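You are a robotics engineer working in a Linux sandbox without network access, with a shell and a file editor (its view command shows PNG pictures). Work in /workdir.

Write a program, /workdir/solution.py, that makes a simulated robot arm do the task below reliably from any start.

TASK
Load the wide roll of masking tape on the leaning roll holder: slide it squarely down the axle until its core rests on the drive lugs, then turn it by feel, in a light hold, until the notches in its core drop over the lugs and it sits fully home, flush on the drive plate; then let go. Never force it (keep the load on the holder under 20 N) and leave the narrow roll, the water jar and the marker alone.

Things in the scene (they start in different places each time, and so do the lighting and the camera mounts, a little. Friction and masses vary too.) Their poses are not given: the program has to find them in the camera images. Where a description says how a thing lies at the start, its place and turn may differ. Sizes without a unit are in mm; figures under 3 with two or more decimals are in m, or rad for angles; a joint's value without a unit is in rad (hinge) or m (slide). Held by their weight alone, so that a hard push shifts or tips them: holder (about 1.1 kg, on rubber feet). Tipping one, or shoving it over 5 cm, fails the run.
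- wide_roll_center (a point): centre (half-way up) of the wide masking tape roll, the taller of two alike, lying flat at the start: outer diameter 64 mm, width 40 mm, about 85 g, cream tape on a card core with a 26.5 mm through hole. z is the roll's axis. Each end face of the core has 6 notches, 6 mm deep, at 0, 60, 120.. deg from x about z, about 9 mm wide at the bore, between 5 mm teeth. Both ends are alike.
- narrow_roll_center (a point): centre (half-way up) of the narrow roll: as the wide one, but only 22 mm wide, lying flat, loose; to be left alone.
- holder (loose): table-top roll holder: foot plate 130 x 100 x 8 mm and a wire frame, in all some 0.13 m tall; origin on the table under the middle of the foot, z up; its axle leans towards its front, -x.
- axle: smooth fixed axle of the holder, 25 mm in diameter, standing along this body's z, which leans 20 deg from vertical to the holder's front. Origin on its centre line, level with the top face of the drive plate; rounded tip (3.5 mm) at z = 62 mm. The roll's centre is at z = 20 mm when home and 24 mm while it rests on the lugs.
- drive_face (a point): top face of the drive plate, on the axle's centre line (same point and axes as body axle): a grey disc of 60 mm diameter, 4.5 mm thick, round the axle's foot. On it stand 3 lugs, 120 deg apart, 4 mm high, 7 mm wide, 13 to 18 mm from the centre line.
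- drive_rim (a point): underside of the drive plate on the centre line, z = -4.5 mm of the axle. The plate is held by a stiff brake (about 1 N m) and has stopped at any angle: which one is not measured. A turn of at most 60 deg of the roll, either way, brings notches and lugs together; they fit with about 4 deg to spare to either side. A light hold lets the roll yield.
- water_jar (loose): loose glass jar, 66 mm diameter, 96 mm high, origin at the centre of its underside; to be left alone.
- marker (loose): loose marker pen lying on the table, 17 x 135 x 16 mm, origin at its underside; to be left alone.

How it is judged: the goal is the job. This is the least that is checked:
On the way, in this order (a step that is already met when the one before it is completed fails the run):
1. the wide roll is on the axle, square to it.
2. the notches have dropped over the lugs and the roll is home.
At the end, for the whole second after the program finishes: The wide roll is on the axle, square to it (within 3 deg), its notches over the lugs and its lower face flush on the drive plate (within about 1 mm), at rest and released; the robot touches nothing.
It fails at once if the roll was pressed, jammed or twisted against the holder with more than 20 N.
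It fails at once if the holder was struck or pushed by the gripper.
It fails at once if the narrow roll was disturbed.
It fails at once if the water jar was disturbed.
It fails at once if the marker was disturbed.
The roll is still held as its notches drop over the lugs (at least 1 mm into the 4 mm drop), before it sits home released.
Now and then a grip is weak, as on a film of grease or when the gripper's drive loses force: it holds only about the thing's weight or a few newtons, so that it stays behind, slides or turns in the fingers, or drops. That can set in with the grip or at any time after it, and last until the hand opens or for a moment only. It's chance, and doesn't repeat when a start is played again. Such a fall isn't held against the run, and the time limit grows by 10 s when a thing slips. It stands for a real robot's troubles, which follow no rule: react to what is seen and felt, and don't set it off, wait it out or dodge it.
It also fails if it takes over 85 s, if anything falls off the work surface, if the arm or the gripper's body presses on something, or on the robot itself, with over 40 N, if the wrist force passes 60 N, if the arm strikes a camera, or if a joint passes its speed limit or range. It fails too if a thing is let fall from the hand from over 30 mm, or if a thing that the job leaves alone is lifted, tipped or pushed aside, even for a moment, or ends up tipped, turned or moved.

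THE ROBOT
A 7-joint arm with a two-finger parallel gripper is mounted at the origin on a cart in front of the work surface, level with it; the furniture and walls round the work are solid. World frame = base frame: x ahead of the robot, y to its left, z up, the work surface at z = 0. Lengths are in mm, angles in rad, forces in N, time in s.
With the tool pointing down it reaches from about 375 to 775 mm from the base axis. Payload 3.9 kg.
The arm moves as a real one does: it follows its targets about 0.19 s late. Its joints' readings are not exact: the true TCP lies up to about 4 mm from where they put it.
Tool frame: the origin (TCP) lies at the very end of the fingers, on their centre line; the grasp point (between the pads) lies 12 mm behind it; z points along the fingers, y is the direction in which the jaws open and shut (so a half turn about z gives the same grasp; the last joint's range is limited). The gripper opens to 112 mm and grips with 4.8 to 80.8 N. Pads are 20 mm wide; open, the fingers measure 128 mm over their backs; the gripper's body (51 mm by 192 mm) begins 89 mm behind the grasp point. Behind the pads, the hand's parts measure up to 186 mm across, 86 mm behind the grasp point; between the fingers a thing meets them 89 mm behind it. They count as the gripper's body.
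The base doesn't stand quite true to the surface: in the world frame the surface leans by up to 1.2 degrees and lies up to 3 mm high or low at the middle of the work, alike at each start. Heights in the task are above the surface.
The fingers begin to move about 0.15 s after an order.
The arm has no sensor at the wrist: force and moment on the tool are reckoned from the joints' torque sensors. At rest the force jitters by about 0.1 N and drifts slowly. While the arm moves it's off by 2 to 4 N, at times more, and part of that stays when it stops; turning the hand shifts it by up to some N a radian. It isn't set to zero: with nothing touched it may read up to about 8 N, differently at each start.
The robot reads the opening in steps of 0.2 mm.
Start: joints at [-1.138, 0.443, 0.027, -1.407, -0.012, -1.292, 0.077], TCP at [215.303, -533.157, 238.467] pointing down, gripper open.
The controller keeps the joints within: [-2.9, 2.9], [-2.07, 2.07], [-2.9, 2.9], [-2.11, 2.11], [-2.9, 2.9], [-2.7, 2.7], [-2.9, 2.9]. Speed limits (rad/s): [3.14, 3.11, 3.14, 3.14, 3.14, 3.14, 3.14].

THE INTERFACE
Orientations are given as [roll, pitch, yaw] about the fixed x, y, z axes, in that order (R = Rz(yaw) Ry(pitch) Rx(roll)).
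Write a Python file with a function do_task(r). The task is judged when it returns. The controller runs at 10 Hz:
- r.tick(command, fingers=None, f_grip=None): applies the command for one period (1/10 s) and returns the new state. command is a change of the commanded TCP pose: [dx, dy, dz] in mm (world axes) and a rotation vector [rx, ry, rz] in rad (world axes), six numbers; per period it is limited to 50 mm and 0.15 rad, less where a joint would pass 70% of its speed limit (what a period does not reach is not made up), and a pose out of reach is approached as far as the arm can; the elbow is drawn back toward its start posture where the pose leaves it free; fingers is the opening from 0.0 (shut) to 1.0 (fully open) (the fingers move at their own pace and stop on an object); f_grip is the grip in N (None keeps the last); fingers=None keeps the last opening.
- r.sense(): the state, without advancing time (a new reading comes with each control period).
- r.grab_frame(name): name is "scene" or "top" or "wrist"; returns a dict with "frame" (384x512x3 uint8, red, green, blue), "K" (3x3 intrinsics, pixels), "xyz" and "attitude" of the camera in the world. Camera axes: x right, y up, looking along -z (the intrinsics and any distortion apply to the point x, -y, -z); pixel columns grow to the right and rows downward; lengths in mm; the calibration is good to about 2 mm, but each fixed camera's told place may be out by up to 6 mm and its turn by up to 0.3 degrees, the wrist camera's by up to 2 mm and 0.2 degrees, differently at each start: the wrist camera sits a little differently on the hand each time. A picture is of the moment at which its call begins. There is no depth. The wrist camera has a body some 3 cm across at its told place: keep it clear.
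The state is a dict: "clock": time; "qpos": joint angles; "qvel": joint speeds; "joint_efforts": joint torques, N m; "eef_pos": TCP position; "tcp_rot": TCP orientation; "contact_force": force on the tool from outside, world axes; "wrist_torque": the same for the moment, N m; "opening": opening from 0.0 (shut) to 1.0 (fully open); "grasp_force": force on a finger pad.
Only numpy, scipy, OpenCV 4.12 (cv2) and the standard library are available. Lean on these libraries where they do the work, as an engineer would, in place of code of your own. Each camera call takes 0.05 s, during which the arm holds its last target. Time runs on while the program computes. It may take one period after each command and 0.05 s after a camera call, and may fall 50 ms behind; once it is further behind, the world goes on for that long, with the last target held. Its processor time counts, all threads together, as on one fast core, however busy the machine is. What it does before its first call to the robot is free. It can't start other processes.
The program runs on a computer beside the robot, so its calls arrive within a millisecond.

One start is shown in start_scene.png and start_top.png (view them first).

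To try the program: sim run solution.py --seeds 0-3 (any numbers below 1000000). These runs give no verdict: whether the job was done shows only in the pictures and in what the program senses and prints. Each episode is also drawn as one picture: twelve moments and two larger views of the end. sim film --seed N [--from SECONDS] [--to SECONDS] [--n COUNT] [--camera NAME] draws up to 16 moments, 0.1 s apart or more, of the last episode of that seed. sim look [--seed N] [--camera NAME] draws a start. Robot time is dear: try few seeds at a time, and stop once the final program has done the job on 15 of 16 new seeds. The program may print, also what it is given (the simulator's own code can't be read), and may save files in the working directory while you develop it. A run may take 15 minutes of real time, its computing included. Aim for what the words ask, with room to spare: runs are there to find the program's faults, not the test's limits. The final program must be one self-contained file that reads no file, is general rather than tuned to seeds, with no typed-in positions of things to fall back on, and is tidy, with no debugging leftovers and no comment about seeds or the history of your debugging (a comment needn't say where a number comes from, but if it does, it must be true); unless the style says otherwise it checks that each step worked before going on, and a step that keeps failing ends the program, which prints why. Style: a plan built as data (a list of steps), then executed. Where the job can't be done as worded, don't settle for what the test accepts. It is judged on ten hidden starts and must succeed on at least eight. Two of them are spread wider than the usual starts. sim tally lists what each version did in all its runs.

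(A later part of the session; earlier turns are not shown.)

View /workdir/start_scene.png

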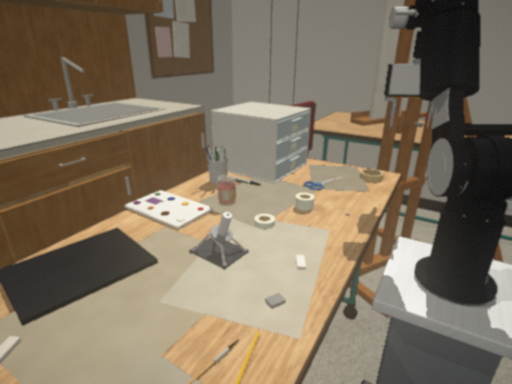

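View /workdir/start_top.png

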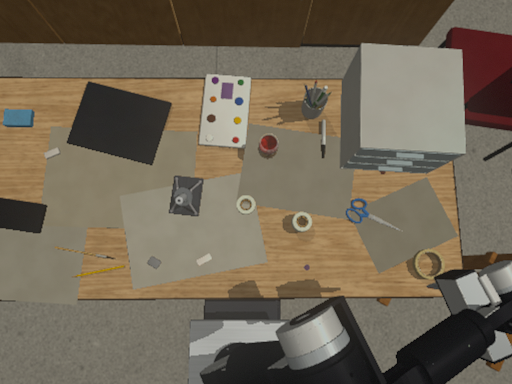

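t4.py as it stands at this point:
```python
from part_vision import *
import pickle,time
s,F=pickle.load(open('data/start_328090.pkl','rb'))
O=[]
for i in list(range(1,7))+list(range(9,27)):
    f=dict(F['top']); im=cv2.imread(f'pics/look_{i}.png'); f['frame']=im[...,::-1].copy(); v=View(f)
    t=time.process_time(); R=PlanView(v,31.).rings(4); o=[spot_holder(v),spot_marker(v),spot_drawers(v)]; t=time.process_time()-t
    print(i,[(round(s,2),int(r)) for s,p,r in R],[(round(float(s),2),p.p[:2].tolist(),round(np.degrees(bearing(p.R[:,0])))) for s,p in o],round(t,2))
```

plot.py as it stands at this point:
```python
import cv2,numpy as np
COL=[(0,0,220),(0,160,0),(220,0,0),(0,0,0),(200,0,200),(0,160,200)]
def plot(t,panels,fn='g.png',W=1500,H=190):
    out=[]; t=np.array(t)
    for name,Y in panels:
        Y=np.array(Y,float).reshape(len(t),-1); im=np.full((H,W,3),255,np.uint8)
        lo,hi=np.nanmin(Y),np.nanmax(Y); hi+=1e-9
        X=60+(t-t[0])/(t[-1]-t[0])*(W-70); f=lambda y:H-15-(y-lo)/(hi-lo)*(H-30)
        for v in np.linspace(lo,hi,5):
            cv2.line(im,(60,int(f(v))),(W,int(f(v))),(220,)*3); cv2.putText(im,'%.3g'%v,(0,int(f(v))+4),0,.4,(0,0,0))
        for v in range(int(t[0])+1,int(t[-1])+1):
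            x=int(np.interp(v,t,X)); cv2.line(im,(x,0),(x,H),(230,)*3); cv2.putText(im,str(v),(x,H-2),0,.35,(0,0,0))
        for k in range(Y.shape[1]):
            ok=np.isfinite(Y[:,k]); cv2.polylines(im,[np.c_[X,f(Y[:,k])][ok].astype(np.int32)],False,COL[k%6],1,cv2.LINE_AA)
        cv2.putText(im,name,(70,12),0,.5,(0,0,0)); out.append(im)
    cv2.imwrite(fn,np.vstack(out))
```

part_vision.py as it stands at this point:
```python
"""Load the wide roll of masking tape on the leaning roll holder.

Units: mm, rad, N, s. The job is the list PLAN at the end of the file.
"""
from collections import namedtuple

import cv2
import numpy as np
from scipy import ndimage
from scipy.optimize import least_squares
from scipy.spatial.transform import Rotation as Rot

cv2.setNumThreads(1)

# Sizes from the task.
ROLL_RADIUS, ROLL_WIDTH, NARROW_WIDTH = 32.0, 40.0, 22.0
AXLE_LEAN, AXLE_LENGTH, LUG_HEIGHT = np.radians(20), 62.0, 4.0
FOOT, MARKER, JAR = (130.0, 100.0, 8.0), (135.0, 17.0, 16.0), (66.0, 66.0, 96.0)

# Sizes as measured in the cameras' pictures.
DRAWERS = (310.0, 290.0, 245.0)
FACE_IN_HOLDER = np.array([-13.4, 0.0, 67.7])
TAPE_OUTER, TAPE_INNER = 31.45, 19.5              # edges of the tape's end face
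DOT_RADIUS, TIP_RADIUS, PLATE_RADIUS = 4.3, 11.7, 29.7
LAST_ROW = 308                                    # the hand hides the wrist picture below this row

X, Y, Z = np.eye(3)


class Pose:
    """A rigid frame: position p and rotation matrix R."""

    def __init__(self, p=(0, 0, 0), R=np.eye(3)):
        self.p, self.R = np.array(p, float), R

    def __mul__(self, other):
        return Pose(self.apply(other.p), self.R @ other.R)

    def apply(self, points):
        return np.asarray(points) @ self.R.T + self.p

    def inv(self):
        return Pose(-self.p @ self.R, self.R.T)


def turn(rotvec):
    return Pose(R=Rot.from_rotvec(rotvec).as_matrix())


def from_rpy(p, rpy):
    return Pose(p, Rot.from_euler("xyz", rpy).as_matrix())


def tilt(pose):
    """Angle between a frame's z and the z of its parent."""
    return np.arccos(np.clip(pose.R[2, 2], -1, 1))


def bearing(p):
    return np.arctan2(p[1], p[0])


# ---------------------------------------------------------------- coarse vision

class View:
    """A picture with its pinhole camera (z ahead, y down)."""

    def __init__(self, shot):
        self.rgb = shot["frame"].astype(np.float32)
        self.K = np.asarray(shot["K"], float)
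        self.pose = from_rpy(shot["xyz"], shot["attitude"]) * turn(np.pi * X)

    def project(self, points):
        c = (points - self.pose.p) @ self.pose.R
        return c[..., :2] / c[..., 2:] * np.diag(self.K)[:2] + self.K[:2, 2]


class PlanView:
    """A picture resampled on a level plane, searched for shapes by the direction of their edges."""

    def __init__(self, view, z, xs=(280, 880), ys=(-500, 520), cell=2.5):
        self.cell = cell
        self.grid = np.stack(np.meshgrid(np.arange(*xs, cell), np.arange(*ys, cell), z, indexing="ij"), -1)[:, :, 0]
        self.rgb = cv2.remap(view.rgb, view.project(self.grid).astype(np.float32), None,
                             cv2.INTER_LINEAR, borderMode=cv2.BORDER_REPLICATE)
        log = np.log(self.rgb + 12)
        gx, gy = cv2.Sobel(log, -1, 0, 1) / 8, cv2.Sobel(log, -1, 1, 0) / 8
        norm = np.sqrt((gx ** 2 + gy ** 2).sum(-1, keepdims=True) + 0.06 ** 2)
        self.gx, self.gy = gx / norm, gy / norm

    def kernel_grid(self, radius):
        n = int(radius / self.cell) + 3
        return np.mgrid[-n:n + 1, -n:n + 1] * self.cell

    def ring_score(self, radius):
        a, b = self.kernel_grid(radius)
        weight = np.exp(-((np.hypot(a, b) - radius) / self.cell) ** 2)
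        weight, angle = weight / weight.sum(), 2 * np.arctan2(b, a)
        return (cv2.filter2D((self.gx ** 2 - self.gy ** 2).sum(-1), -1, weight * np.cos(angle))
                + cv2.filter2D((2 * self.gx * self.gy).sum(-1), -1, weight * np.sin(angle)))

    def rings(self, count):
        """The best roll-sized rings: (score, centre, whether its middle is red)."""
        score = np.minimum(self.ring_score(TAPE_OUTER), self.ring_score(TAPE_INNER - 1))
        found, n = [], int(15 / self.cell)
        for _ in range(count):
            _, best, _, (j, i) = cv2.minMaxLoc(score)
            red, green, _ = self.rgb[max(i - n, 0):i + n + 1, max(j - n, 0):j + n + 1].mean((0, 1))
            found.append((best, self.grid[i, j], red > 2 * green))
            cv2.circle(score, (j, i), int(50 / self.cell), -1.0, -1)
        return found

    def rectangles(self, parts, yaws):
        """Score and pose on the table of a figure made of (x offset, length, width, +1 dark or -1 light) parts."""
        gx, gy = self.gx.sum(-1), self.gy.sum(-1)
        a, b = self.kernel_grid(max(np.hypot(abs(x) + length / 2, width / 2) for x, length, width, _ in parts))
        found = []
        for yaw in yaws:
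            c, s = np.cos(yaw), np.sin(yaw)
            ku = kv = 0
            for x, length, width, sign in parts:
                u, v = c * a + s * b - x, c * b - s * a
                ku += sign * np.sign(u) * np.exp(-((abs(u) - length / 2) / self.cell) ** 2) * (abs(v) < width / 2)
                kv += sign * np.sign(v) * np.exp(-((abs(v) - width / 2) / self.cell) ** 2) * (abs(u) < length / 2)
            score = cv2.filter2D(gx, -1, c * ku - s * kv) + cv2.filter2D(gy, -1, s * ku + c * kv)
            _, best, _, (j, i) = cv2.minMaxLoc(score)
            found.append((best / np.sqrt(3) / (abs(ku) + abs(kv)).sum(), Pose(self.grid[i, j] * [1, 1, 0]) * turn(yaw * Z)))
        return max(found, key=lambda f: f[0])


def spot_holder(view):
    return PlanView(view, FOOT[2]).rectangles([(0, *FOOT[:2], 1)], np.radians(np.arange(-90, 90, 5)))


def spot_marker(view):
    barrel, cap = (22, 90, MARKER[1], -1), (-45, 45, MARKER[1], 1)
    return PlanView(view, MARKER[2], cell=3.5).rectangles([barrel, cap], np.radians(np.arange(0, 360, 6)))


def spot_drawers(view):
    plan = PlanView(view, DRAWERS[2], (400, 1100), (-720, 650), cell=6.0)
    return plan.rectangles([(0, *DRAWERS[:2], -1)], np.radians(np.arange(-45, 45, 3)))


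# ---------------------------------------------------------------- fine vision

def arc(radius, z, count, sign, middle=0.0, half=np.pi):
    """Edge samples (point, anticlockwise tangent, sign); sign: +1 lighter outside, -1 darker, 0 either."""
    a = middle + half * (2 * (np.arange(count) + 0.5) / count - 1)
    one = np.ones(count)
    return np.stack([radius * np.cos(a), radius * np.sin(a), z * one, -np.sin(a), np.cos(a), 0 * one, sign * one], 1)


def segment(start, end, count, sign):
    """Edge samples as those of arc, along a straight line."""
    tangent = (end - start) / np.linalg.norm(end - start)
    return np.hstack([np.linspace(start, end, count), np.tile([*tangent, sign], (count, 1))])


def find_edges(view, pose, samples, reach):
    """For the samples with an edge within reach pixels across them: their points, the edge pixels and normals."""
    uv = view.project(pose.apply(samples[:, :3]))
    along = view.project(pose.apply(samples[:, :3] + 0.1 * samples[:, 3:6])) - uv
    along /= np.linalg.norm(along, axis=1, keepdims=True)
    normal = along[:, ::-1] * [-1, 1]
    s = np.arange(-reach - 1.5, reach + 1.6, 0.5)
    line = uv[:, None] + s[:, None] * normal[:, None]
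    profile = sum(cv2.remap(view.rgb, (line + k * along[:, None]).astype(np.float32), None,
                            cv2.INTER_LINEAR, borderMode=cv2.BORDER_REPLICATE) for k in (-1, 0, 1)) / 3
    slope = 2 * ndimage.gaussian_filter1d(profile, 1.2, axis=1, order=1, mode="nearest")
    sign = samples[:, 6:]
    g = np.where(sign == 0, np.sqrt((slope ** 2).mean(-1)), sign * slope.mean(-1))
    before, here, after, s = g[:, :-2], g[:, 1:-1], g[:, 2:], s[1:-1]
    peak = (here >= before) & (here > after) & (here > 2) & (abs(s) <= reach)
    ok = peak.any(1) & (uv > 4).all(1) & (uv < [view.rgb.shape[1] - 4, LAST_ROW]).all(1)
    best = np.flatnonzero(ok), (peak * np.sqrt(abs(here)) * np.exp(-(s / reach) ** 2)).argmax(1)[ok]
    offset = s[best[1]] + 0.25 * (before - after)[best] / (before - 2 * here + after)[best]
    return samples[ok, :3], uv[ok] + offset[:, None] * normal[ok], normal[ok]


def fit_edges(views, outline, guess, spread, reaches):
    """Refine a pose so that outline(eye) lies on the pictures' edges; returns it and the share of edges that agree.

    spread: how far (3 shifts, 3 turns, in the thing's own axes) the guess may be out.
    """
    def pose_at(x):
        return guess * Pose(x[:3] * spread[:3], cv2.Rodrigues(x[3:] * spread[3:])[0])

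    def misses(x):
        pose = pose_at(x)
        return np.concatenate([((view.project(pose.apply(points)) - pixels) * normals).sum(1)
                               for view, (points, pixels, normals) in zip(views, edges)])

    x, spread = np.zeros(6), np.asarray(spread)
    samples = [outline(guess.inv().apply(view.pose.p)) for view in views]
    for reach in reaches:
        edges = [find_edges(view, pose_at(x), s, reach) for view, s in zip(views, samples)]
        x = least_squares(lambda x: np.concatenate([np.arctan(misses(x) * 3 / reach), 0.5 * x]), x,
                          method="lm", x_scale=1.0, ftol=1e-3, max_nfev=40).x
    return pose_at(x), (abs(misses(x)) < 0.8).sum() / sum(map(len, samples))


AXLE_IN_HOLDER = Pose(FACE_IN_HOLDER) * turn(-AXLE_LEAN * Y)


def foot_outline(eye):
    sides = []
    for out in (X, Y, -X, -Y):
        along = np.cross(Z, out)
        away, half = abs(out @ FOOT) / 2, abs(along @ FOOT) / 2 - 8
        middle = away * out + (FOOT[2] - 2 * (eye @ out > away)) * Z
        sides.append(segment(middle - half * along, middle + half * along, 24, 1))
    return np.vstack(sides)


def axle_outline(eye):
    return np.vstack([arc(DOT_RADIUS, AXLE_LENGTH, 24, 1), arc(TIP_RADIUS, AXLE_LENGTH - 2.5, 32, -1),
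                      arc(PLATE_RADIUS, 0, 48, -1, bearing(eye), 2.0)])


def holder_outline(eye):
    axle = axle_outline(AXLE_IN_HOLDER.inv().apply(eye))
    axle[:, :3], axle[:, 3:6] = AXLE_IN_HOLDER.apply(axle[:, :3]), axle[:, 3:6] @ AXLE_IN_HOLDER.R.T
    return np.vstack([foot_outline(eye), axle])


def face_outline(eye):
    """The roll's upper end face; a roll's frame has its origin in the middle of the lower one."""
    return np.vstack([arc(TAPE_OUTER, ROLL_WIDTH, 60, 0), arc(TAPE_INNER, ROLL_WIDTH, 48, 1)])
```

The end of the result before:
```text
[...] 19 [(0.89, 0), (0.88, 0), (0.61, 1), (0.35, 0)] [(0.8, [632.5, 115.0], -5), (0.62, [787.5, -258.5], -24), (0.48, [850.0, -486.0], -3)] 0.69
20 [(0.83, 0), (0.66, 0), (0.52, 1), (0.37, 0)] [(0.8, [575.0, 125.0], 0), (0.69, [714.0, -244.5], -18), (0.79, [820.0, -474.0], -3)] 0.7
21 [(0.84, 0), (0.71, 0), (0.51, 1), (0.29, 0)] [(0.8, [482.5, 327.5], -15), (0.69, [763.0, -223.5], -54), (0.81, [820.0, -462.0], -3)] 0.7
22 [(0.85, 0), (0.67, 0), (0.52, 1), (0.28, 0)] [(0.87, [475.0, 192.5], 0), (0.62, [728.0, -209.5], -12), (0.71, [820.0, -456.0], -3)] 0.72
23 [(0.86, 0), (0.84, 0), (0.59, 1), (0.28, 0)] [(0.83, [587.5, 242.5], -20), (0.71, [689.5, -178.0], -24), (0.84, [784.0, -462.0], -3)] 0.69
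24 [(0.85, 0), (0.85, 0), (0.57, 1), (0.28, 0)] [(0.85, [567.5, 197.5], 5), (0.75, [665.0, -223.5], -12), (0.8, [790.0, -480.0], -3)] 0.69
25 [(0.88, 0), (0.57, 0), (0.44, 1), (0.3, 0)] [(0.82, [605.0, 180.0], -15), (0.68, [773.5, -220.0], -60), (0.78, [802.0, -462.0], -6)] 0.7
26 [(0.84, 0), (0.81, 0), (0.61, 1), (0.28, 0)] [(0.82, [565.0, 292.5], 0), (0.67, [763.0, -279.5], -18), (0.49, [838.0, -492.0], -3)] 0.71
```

```bash
cd /workdir; sed -i 's/DRAWERS = (310.0, 290.0, 245.0)/DRAWERS = (318.0, 298.0, 248.0)/' part_vision.py; python3 t4.py | sed 's/.*), (\(0\.[0-9]*, \[[^]]*\], [-0-9]*\))\].*/\1/' | paste - - - -
cat > part_exp.py <<'E'
import pickle
DOWN=turn(np.pi*X)
class Arm:
    def __init__(s,r):
        s.r=r; s.state=r.sense(); s.target=s.tool; s.log=[]; s.tag=''
    @property
    def tool(s): return from_rpy(s.state['eef_pos'],s.state['tcp_rot'])
    def step(s,t=None,**k):
        t=t or s.target
        s.state=s.r.tick(np.r_[t.p-s.target.p,Rot.from_matrix(t.R@s.target.R.T).as_rotvec()],**k); s.target=t; s.log.append((s.state,t.p,t.R,s.tag))
    def move(s,t,v=250,w=.8):
        a=s.target; rv=Rot.from_matrix(t.R@a.R.T).as_rotvec()
        n=int(np.ceil(max(np.linalg.norm(t.p-a.p)/v,np.linalg.norm(rv)/w)*10))+3
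        for i in range(1,n+1):
            u=i/n; u=u*u*(3-2*u); s.step(Pose(a.p+(t.p-a.p)*u,turn(rv*u).R@a.R))
    def wait(s,n,**k):
        for _ in range(n): s.step(**k)
def do_task(r):
    a=Arm(r); D={'top':r.grab_frame('top'),'w':[],'log':a.log}
    v=View(D['top']); rolls=PlanView(v,31.).rings(4); _,H=spot_holder(v)
    def snap(n,w=6):
        a.wait(w); D['w'].append((n,r.grab_frame('wrist'),a.state)); return View(D['w'][-1][1])
    beta=np.radians(15 if np.hypot(*H.p[:2])<560 else 0)
    grip=Pose(27*Z)*turn(beta*Y)*DOWN*Pose(12*Z)
    th=bearing(H.p)-bearing(H.R[:,0])
    a.move(Pose([450,-200,240])*turn(-.4*Z)*DOWN,400)
    A=H*AXLE_IN_HOLDER*turn(th*Z)
    a.move(A*Pose([30,-50,120])*grip,400); V=[snap('h0')]
    a.move(A*Pose([0,0,75])*grip); V.append(snap('h1'))
    H,q=fit_edges(V,foot_outline,H,[10,10,4,.01,.01,.1],(14,10,6,4)); print(H.p,q)
    H,q=fit_edges(V,holder_outline,H,[10,10,4,.015,.015,.1],(5,3,2,2)); print(H.p,q,H.R[:,2])
    A=H*AXLE_IN_HOLDER*turn(th*Z); D['A']=(A.p,A.R); D['grip']=(grip.p,grip.R)
    a.move(A*Pose([0,0,120])*grip)
    for _,p,red in rolls:
        G=Pose(p-40*Z)*turn(bearing(p)*Z)
        a.move(G*Pose([0,0,180])*DOWN); G,q=fit_edges([snap('r')],face_outline,G,[15,15,15,.005,.005,.001],(14,10,7,4,2,2)); print(G.p,q)
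        if G.p[2]>-9: break
    a.move(G*Pose(50*Z)*grip); a.step(fingers=.8); G,q=fit_edges([snap('r2')],face_outline,G,[5,5,5,.005,.005,.001],(7,4,2,2)); print(G.p,q)
    G.R=turn(np.cross(Z,H.R[:,2])).R@G.R
    a.move(G*grip,80); snap('open',4); a.tag='close'; a.wait(12,fingers=0,f_grip=5); snap('held',0)
    a.tag='lift'; a.move(G*Pose(8*Z)*grip,30); snap('up')
    f0=a.state['contact_force']; a.tag='press'
    for z in np.arange(8,-4,-.4):
        a.step(G*Pose(z*Z)*grip)
        if np.linalg.norm(a.state['contact_force']-f0)>20: break
    snap('pressed',10); a.wait(6,fingers=.7); a.move(G*grip,30); a.wait(10,fingers=0,f_grip=15); a.tag='carry'
    a.move(G*Pose(170*Z)*grip,200); a.move(A*Pose(100*Z)*grip); snap('over',0); a.move(A*Pose(80*Z)*grip,50); snap('over2',10)
    a.tag='turn'
    for t in np.arange(0,.4,.014): a.step(A*Pose(80*Z)*turn(t*Z)*grip)
    snap('turned',10); a.tag='down'
    for z in np.arange(80,68,-.6): a.step(A*Pose(z*Z)*turn(t*Z)*grip)
    snap('low',10)
    tag="%d"%(abs(D['top']['xyz'][0])*1000); print(tag)
    pickle.dump(D,open(f"/workdir/data/b_{tag}.pkl","wb"))
E
cat part_vision.py part_exp.py > p2.py; sim run p2.py --seeds 20; sim run p2.py --seeds 0
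cat > v2.py <<'E'
import pickle,glob,cv2,numpy as np
from plot import *
from scipy.spatial.transform import Rotation as Rot
R=[]
for k,f in enumerate(sorted(glob.glob('data/b_*'))):
    D=pickle.load(open(f,'rb')); W={w[0]:w[1]['frame'][...,::-1] for w in D['w']}
    R+= [np.hstack([W[n] for n in ns]) for ns in (('h1','r2','open','held'),('pressed','over','turned','low'))]
    L=[l for l in D['log'] if l[3]]; t=[l[0]['clock'] for l in L]
    plot(t,[('z',[np.clip([l[0]['eef_pos'][2],l[1][2]],0,30) for l in L]),('err',[np.clip(l[0]['eef_pos']-l[1],-3,3) for l in L]),('rerr',[np.clip((Rot.from_euler('xyz',l[0]['tcp_rot'])*Rot.from_matrix(l[2]).inv()).as_rotvec(),-.03,.03) for l in L]),('F',[l[0]['contact_force'] for l in L]),('T',[l[0]['wrist_torque'] for l in L]),('g',[[l[0]['grasp_force'],l[0]['opening']*112-60] for l in L])],f'g{k}.png')
cv2.imwrite('m.png',np.vstack(R))
E
python3 v2.py
```

View /workdir/m.png

View /workdir/g0.png

View /workdir/g1.png

```text
0.78, [844.0, -468.0], -3	0.8, [832.0, -468.0], 0	0.85, [826.0, -480.0], -3	0.84, [808.0, -462.0], 0
0.78, [814.0, -462.0], -3	0.85, [814.0, -474.0], -3	0.81, [832.0, -462.0], -3	0.85, [856.0, -438.0], 3
0.85, [814.0, -486.0], -3	0.75, [820.0, -444.0], 0	0.85, [790.0, -486.0], -3	0.77, [796.0, -468.0], -6
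0.67, [844.0, -486.0], -3	0.87, [802.0, -480.0], -3	0.82, [826.0, -486.0], -3	0.85, [820.0, -474.0], -3
0.75, [838.0, -486.0], -3	0.82, [820.0, -474.0], -3	0.77, [814.0, -456.0], 0	0.82, [820.0, -456.0], -3
0.78, [784.0, -462.0], -3	0.79, [784.0, -474.0], -3	0.71, [802.0, -456.0], -3	0.78, [826.0, -492.0], -3
seed 20: ran (34.33 s, 0.33 s of it while the program computed)
  peaks (forces smoothed over 0.04 s; joint_speed as a share of its limit): {'wrist_N': 7.15, 'joint_speed': 0.22}
  printed:
    [462.28441672 170.24422583  -0.68746298] 0.9166666666666666
    [ 4.62316487e+02  1.70210121e+02 -1.07316017e-01] 0.765 [-0.00826477 -0.01144589  0.99990034]
    [ 510.72929266 -247.65112742  -19.87835093] 0.9629629629629629
    [451.91720037  27.01465938  -0.99299057] 1.0
    [ 4.52069412e+02  2.72895355e+01 -6.34589217e-02] 0.7962962962962963
    334519
seed 20 drawn, picture: /workdir/pics/film_7_20.png
1 run
seed 0: ran (32.78 s, 0.33 s of it while the program computed)
  peaks (forces smoothed over 0.04 s; joint_speed as a share of its limit): {'wrist_N': 8.12, 'joint_speed': 0.26}
  printed:
    [611.3055363  222.73525008  -0.63573433] 0.9635416666666666
    [6.11277365e+02 2.22820526e+02 5.27724233e-02] 0.84 [-0.00619216 -0.00978117  0.99993299]
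    [ 633.61202068 -105.27486974   -0.64029911] 0.7962962962962963
    [ 634.11076627 -105.56823542   -0.98646896] 0.8796296296296297
    328090
seed 0 drawn, picture: /workdir/pics/film_8_0.png
1 run
```

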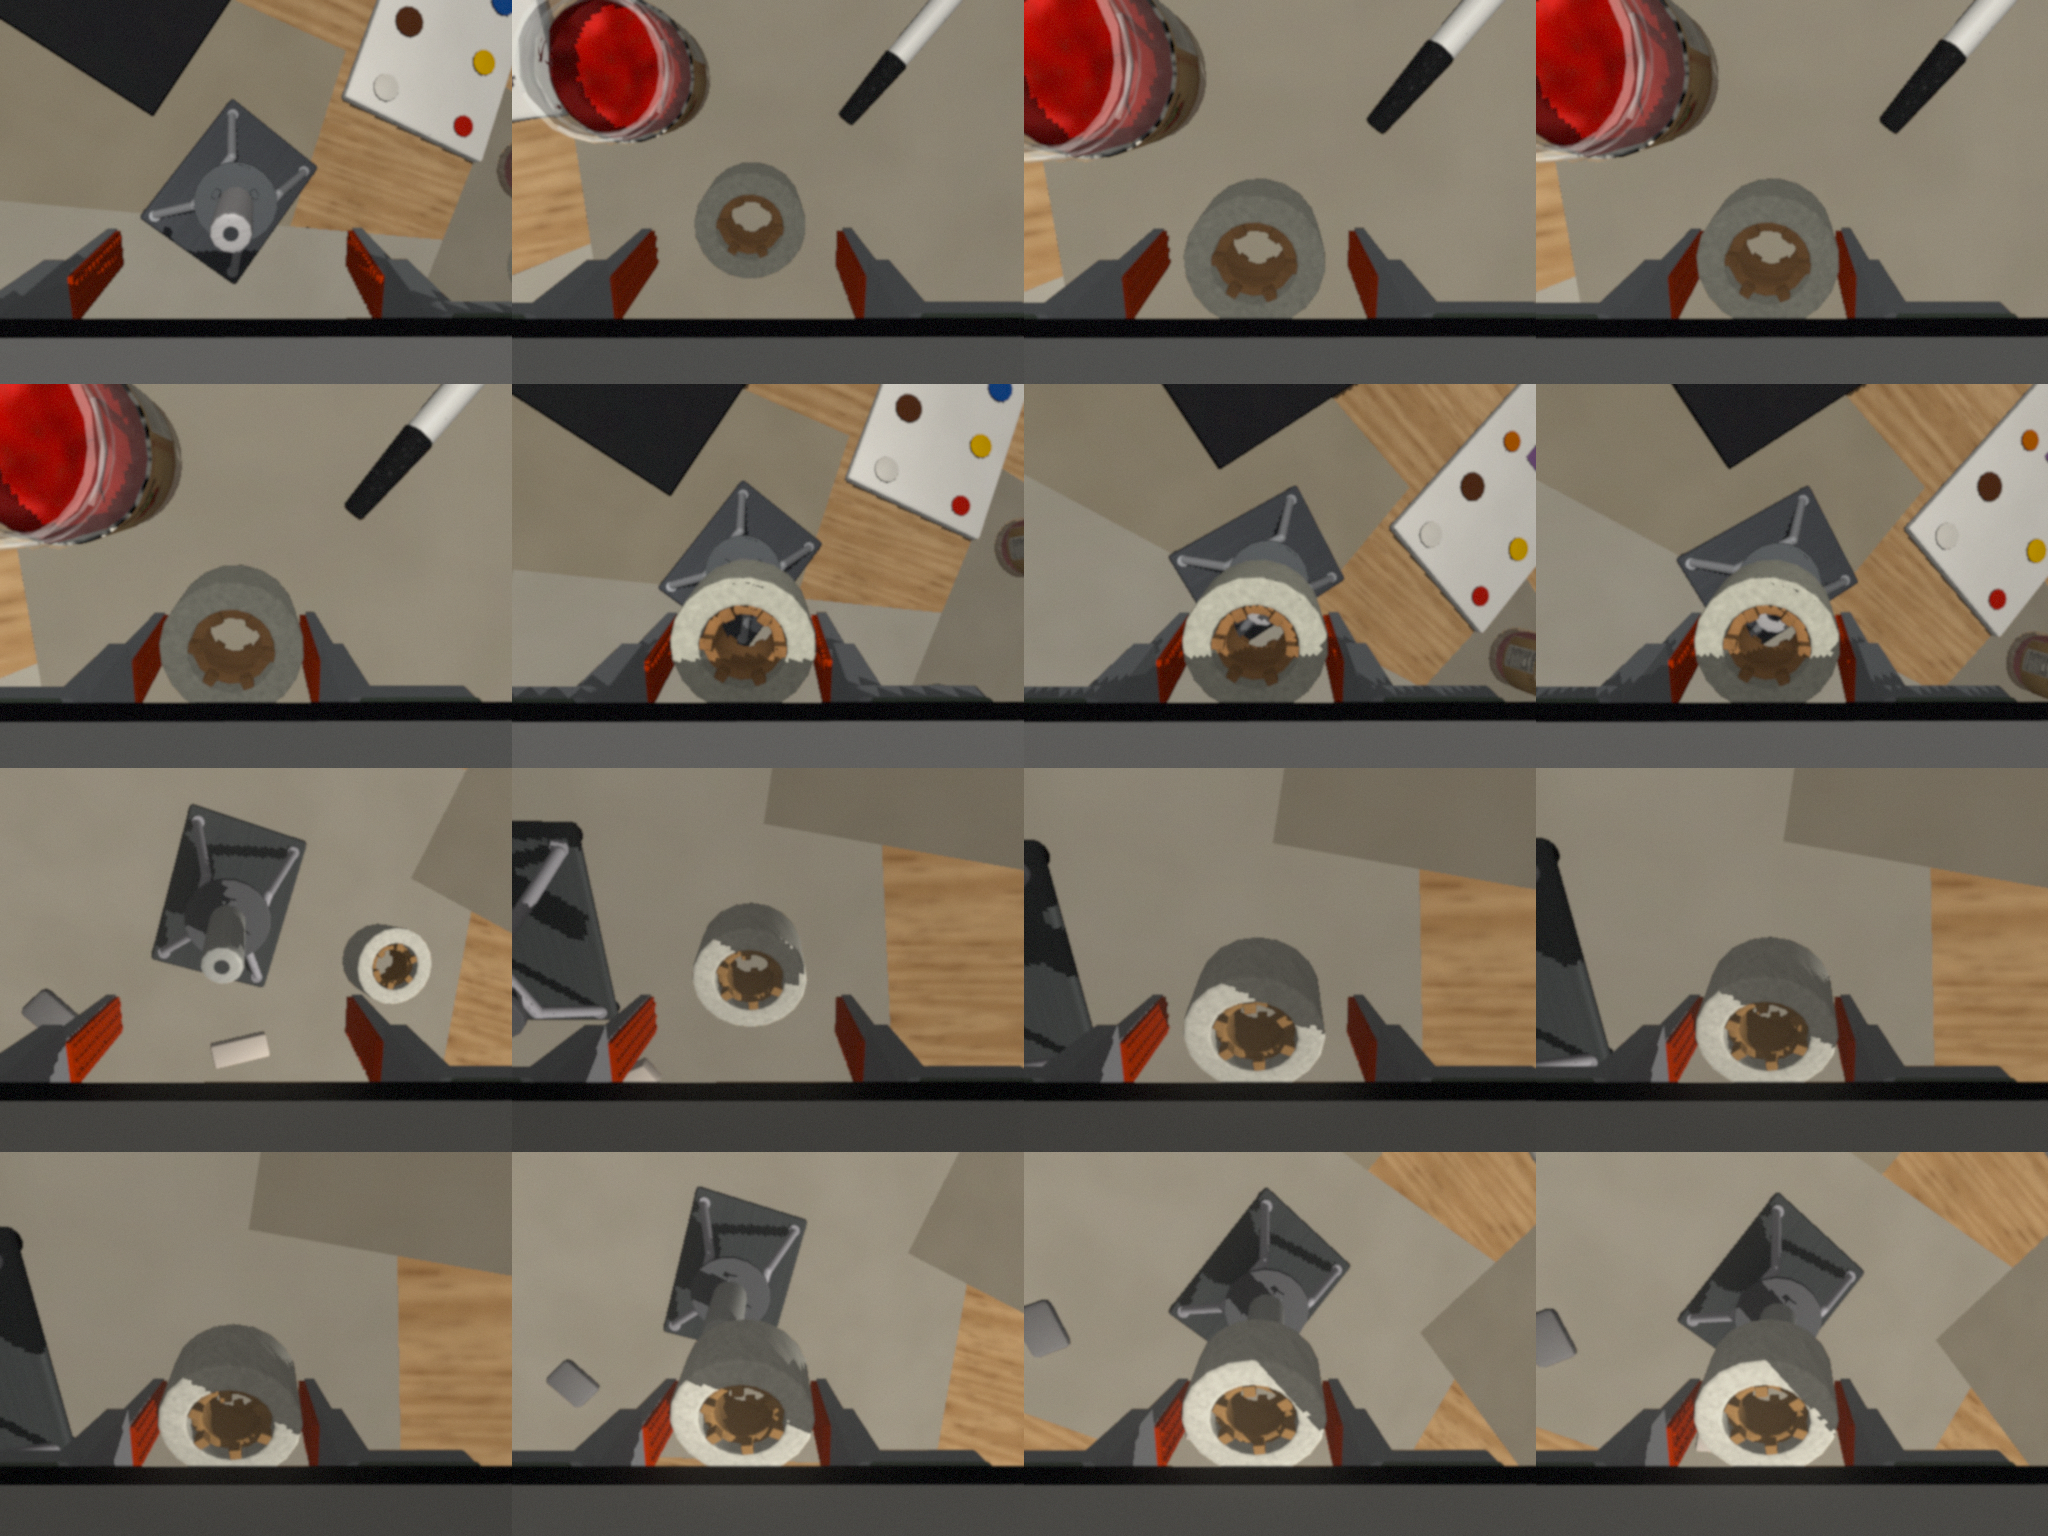

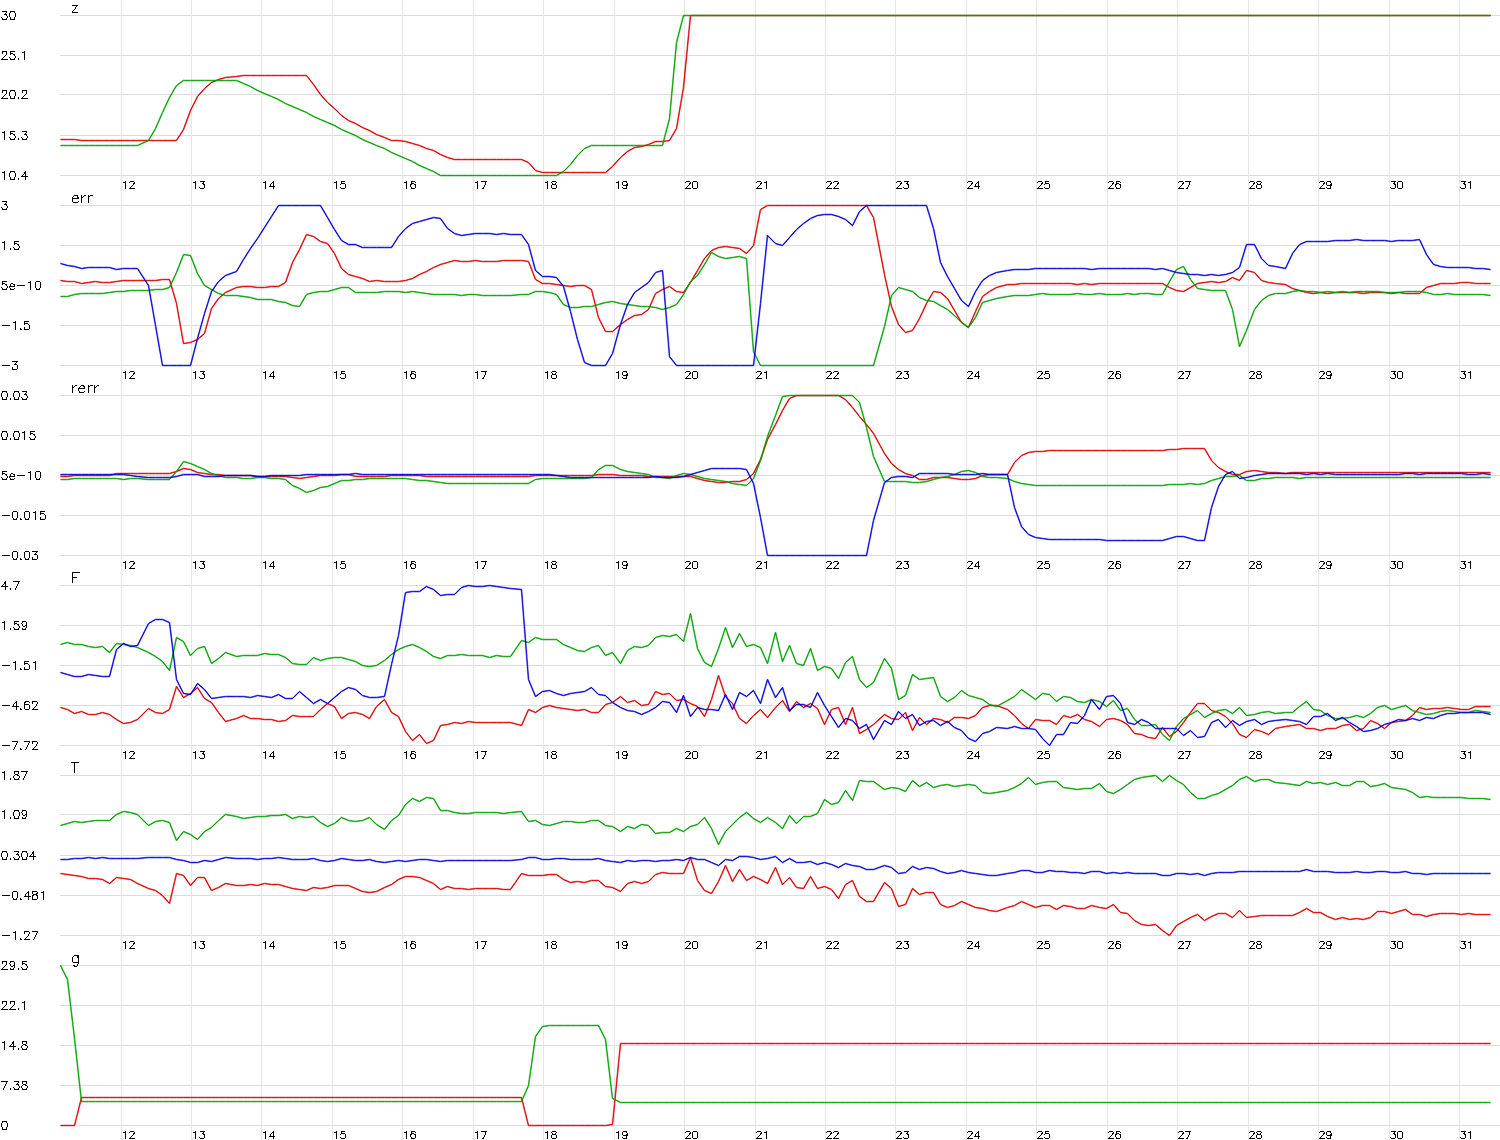

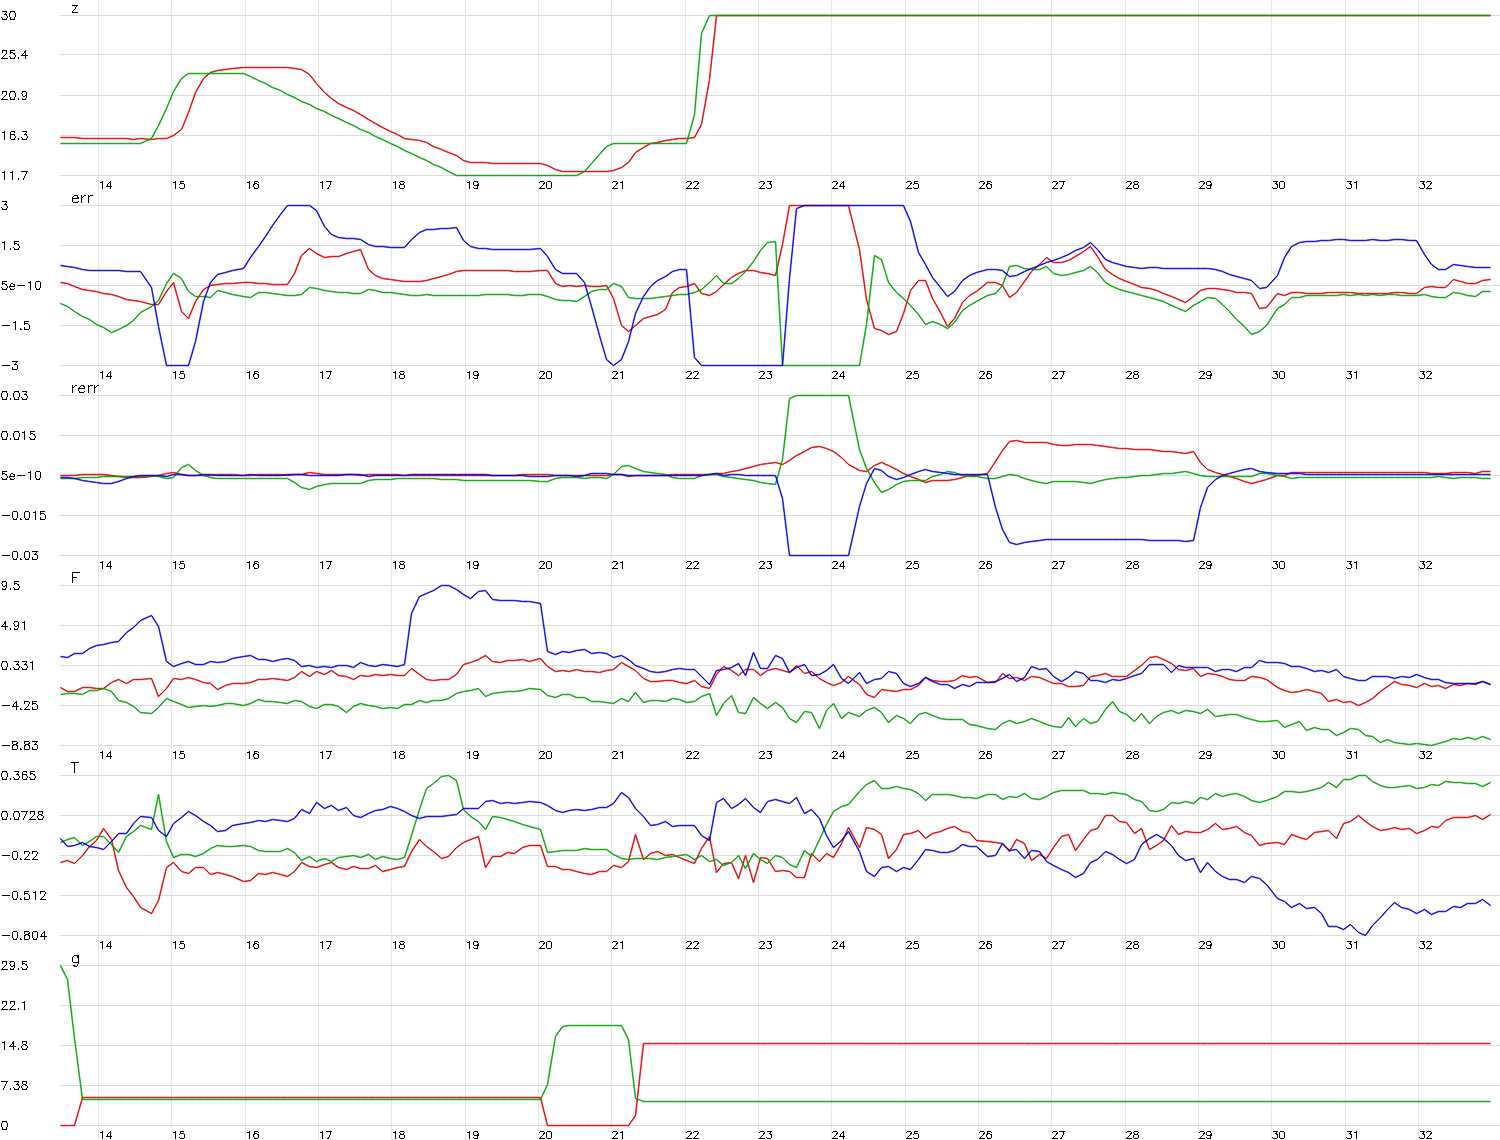

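```bash
cd /workdir; cat >> part_vision.py <<'E'

def roll_outline(eye):
    """The upper end face, and the lower rim and the sides as far as the eye sees them."""
    edges = [face_outline(eye)]
    half = np.arccos(ROLL_RADIUS / max(np.hypot(*eye[:2]), ROLL_RADIUS))
    if half > 0.5:
        left, right = (turn((bearing(eye) + a) * Z).apply(TAPE_SIDE * X) for a in (half, -half))
        edges += [arc(TAPE_SIDE, 0.3, 36, 0, bearing(eye), half),
                  segment(left + 3 * Z, left + 35 * Z, 8, 0), segment(right + 3 * Z, right + 35 * Z, 8, 0)]
    return np.vstack(edges)

E
sed -i 's/^TAPE_OUTER, TAPE_INNER = .*/TAPE_SIDE, TAPE_OUTER, TAPE_INNER = 31.8, 31.45, 19.5  # radii of the side and of the end face'"'"'s edges/' part_vision.py
cat > t5.py <<'E'
from part_vision import *
import pickle,glob,time
np.set_printoptions(precision=2,suppress=True,linewidth=200)
IM=[]
def draw(v,P,outl,box=(150,320,150,320),k=3):
    y0,y1,x0,x1=box
    im=cv2.resize(v.rgb[y0:y1,x0:x1,::-1].astype(np.uint8),None,fx=k,fy=k,interpolation=cv2.INTER_CUBIC)
    s=outl(P.inv().apply(v.pose.p))
    for p in v.project(P.apply(s[:,:3])): cv2.circle(im,tuple(np.round((p-[x0,y0]+.5)*k-.5).astype(int).tolist()),1,(0,0,255),-1)
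    for p in find_edges(v,P,s,2)[1]: cv2.circle(im,tuple(np.round((p-[x0,y0]+.5)*k-.5).astype(int).tolist()),1,(0,255,0),-1)
    return im
if __name__=='__main__':
  for f in sorted(glob.glob('data/b_*')):
    D=pickle.load(open(f,'rb')); grip=Pose(*D['grip']); row=[]
    for n,sh,s in D['w']:
        if n[0] in 'hr' and n!='held': continue
        v=View(sh); nom=from_rpy(s['eef_pos'],s['tcp_rot'])*grip.inv(); t=time.process_time()
        P,q=fit_edges([v],roll_outline,nom,[3,2,3,.004,.04,.001],(8,5,3,2)); t=time.process_time()-t
        d=nom.inv()*P; print(n,d.p,np.degrees(Rot.from_matrix(d.R).as_rotvec()),round(q,2),round(t,3),P.p)
        if n in('held','pressed','over','low'): row.append(draw(v,P,roll_outline))
    IM.append(np.hstack(row))
  cv2.imwrite('m.png',np.vstack(IM))
  S=[l[0] for f in glob.glob('data/[ab]_*') for l in pickle.load(open(f,'rb'))['log']]
  d=np.array([(np.linalg.norm(from_rpy(s['eef_pos'],s['tcp_rot']).apply(-351.4*Z)-276.6*Z),s['qpos'][3]) for s in S])
  for a in range(420,500,10):
    m=(d[:,0]>a)&(d[:,0]<a+10)
    if m.any(): print(a,d[m,1].min(),d[m,1].max())
E
python3 t5.py
```

View /workdir/m.png

```text
open [-0.8   0.76 -0.76] [ 0.07  1.24 -0.  ] 0.8 0.009 [ 633.66 -105.23   -0.82]
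held [-0.62  0.11 -0.26] [-0.08  1.23 -0.  ] 0.78 0.007 [ 633.7  -105.56   -0.65]
up [-0.65  0.17 -0.39] [-0.04  1.25 -0.  ] 0.72 0.008 [ 633.15 -105.77    6.98]
pressed [-1.43  0.12  2.22] [ 0.03  1.41 -0.  ] 0.74 0.008 [ 633.69 -105.57   -0.48]
over [1.56 0.18 2.92] [0.05 0.79 0.  ] 0.79 0.008 [568.02 227.09 170.6 ]
over2 [1.31 0.12 2.93] [-0.05  1.1   0.  ] 0.78 0.008 [571.87 234.88 146.36]
turned [1.42 0.14 3.01] [-0.01  0.97  0.  ] 0.76 0.008 [571.77 235.6  146.51]
low [1.42 0.14 2.87] [-0.08  0.97  0.  ] 0.78 0.007 [575.59 234.35 135.61]
open [-0.6   0.88 -0.87] [ 0.15  1.2  -0.  ] 0.78 0.009 [451.62  27.71  -0.06]
held [-0.22  0.66 -0.38] [ 0.22  1.29 -0.  ] 0.72 0.008 [451.2   26.91   0.08]
up [-0.15  0.71 -0.39] [ 0.16  1.27 -0.  ] 0.77 0.008 [451.96  27.53   8.12]
pressed [-0.47  0.66  2.53] [ 0.15  1.23 -0.  ] 0.73 0.007 [452.11  27.57   0.21]
over [1.7  0.8  1.38] [ 0.31  0.89 -0.  ] 0.73 0.008 [419.63 149.98 166.25]
over2 [1.96 0.78 1.56] [ 0.32  0.75 -0.  ] 0.7 0.008 [421.06 168.19 144.91]
turned [1.98 0.72 1.62] [ 0.2   0.69 -0.  ] 0.78 0.008 [419.84 167.75 144.21]
low [2.01 0.71 1.65] [ 0.16  0.65 -0.  ] 0.8 0.008 [424.93 169.29 134.31]
420 -2.1041798082995005 -2.1011235712020353
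430 -2.0934427406869895 -2.0934427406869895
440 -2.073833640131934 -2.073833640131934
450 -2.0378899278118308 -2.0378899278118308
460 -2.0212710242065413 -2.0137552891361157
470 -2.0279384328357724 -1.9797781423478076
480 -2.0216384019761455 -1.9325960547306542
490 -1.9864865121828077 -1.8203416012270632
```

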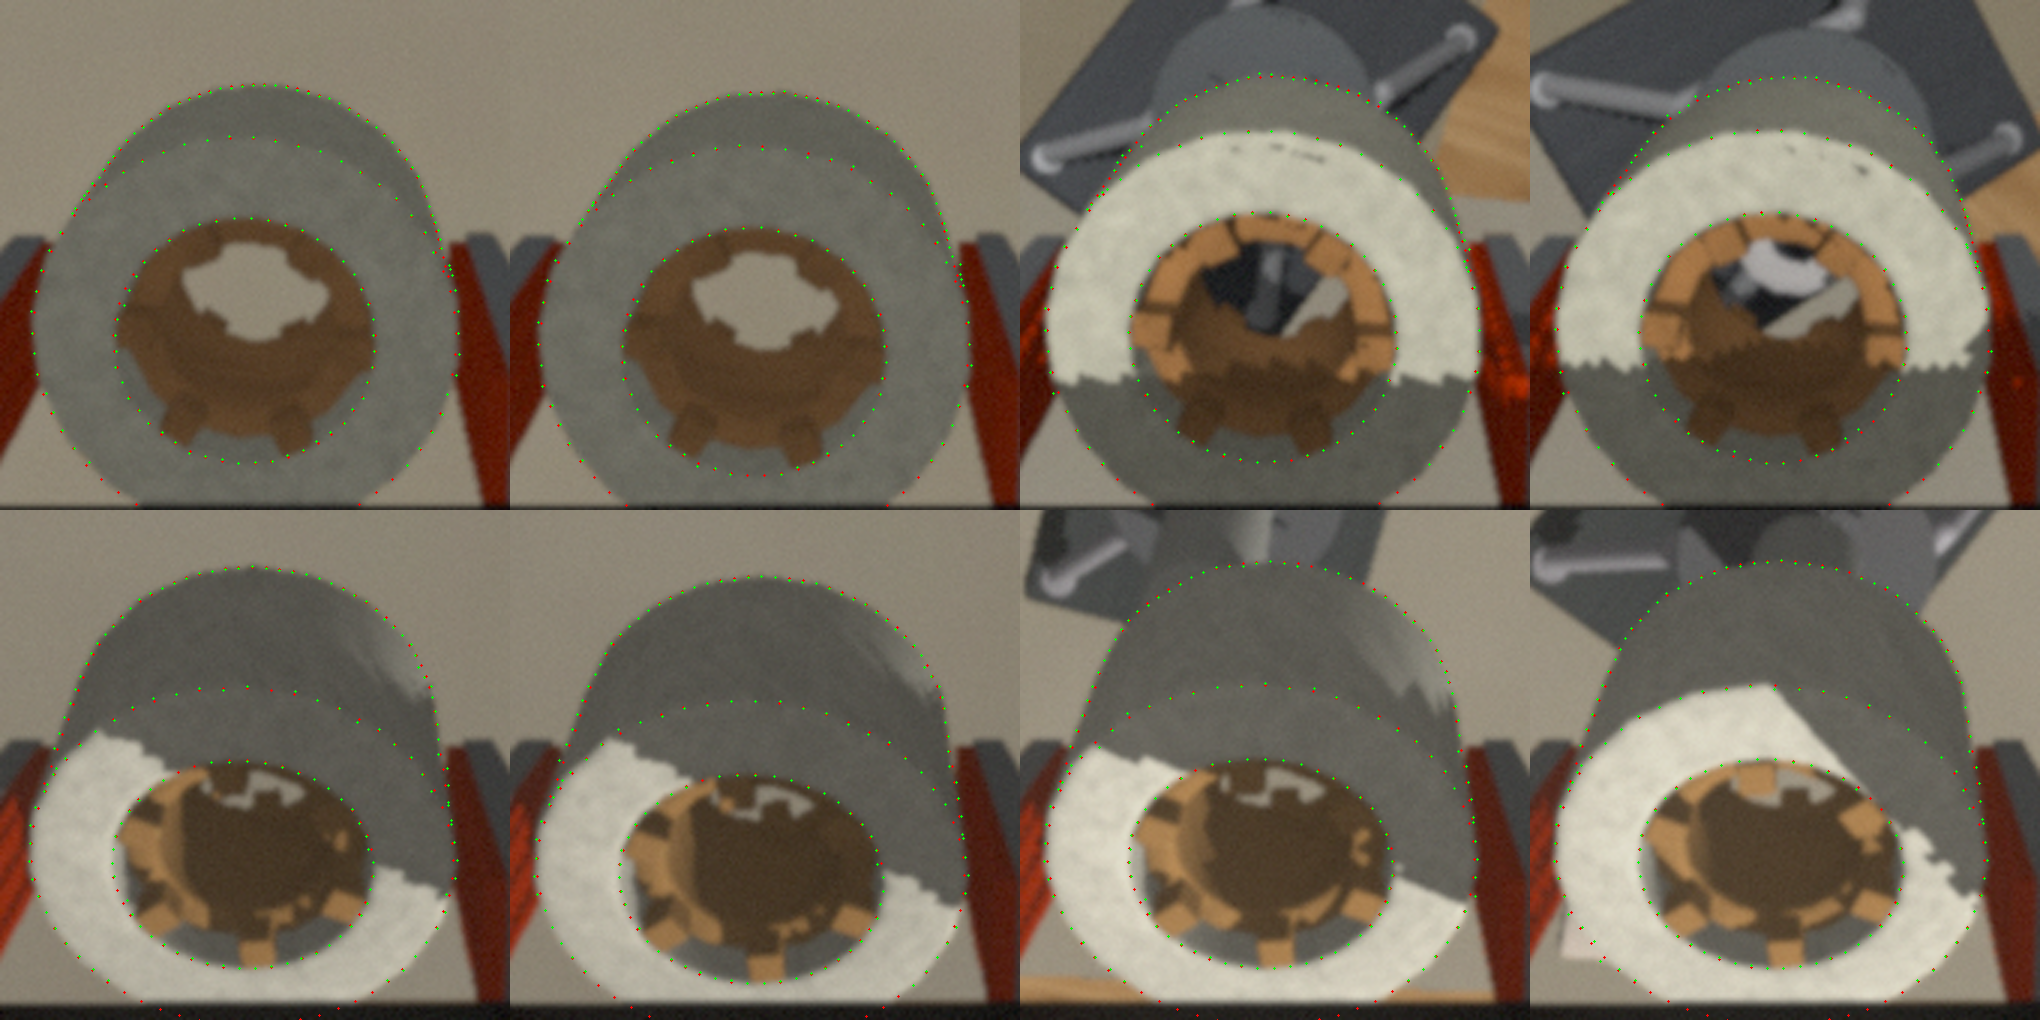

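```bash
cd /workdir; cat > t6.py <<'E'
import part_vision as pv
from part_vision import *
import pickle,glob
np.set_printoptions(precision=2,suppress=True,linewidth=200)
for f in sorted(glob.glob('data/b_*')):
    D=pickle.load(open(f,'rb')); grip=Pose(*D['grip'])
    W={w[0]:w for w in D['w']}
    for ns in (('r2','open'),('r','r2','open')):
        V=[View(W[n][1]) for n in ns]; s=W['open'][2]
        P,_=fit_edges(V,roll_outline,from_rpy(s['eef_pos'],s['tcp_rot'])*grip.inv(),[3,2,3,.004,.04,.001],(8,5,3,2))
        E=[find_edges(v,P,roll_outline(P.inv().apply(v.pose.p)),2) for v in V]
        R=(turn([.008,-.002,0])*turn(bearing(P.R[:,0])*Z)).R
        def res(x):
            o=[]
            for v,(p,q,n) in zip(V,E):
                p=p.copy(); r=np.hypot(p[:,0],p[:,1]); top=p[:,2]>39; bot=p[:,2]<1
                p[:,:2]*=(np.where(r<25,x[3],np.where(top,x[4],x[5]))/r)[:,None]; p[bot,2]=x[6]; p[top&(r>25),2]=x[7]
                o.append(((v.project(Pose(x[:3],R).apply(p))-q)*n).sum(1))
            return np.concatenate(o)
        print(least_squares(res,np.r_[P.p,19.5,31.45,31.8,.3,40],loss='cauchy',f_scale=.3).x)
E
python3 t6.py
```

```text
[ 633.76 -105.37   -1.48   19.49   31.64   31.99    3.56   39.64]
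[ 633.12 -105.07   -3.17   19.62   31.91   32.22    3.04   39.59]
[452.48  27.5    0.07  19.6   31.58  31.8    1.87  39.87]
[452.35  27.46  -0.13  19.58  31.59  31.65   1.4   39.84]
```

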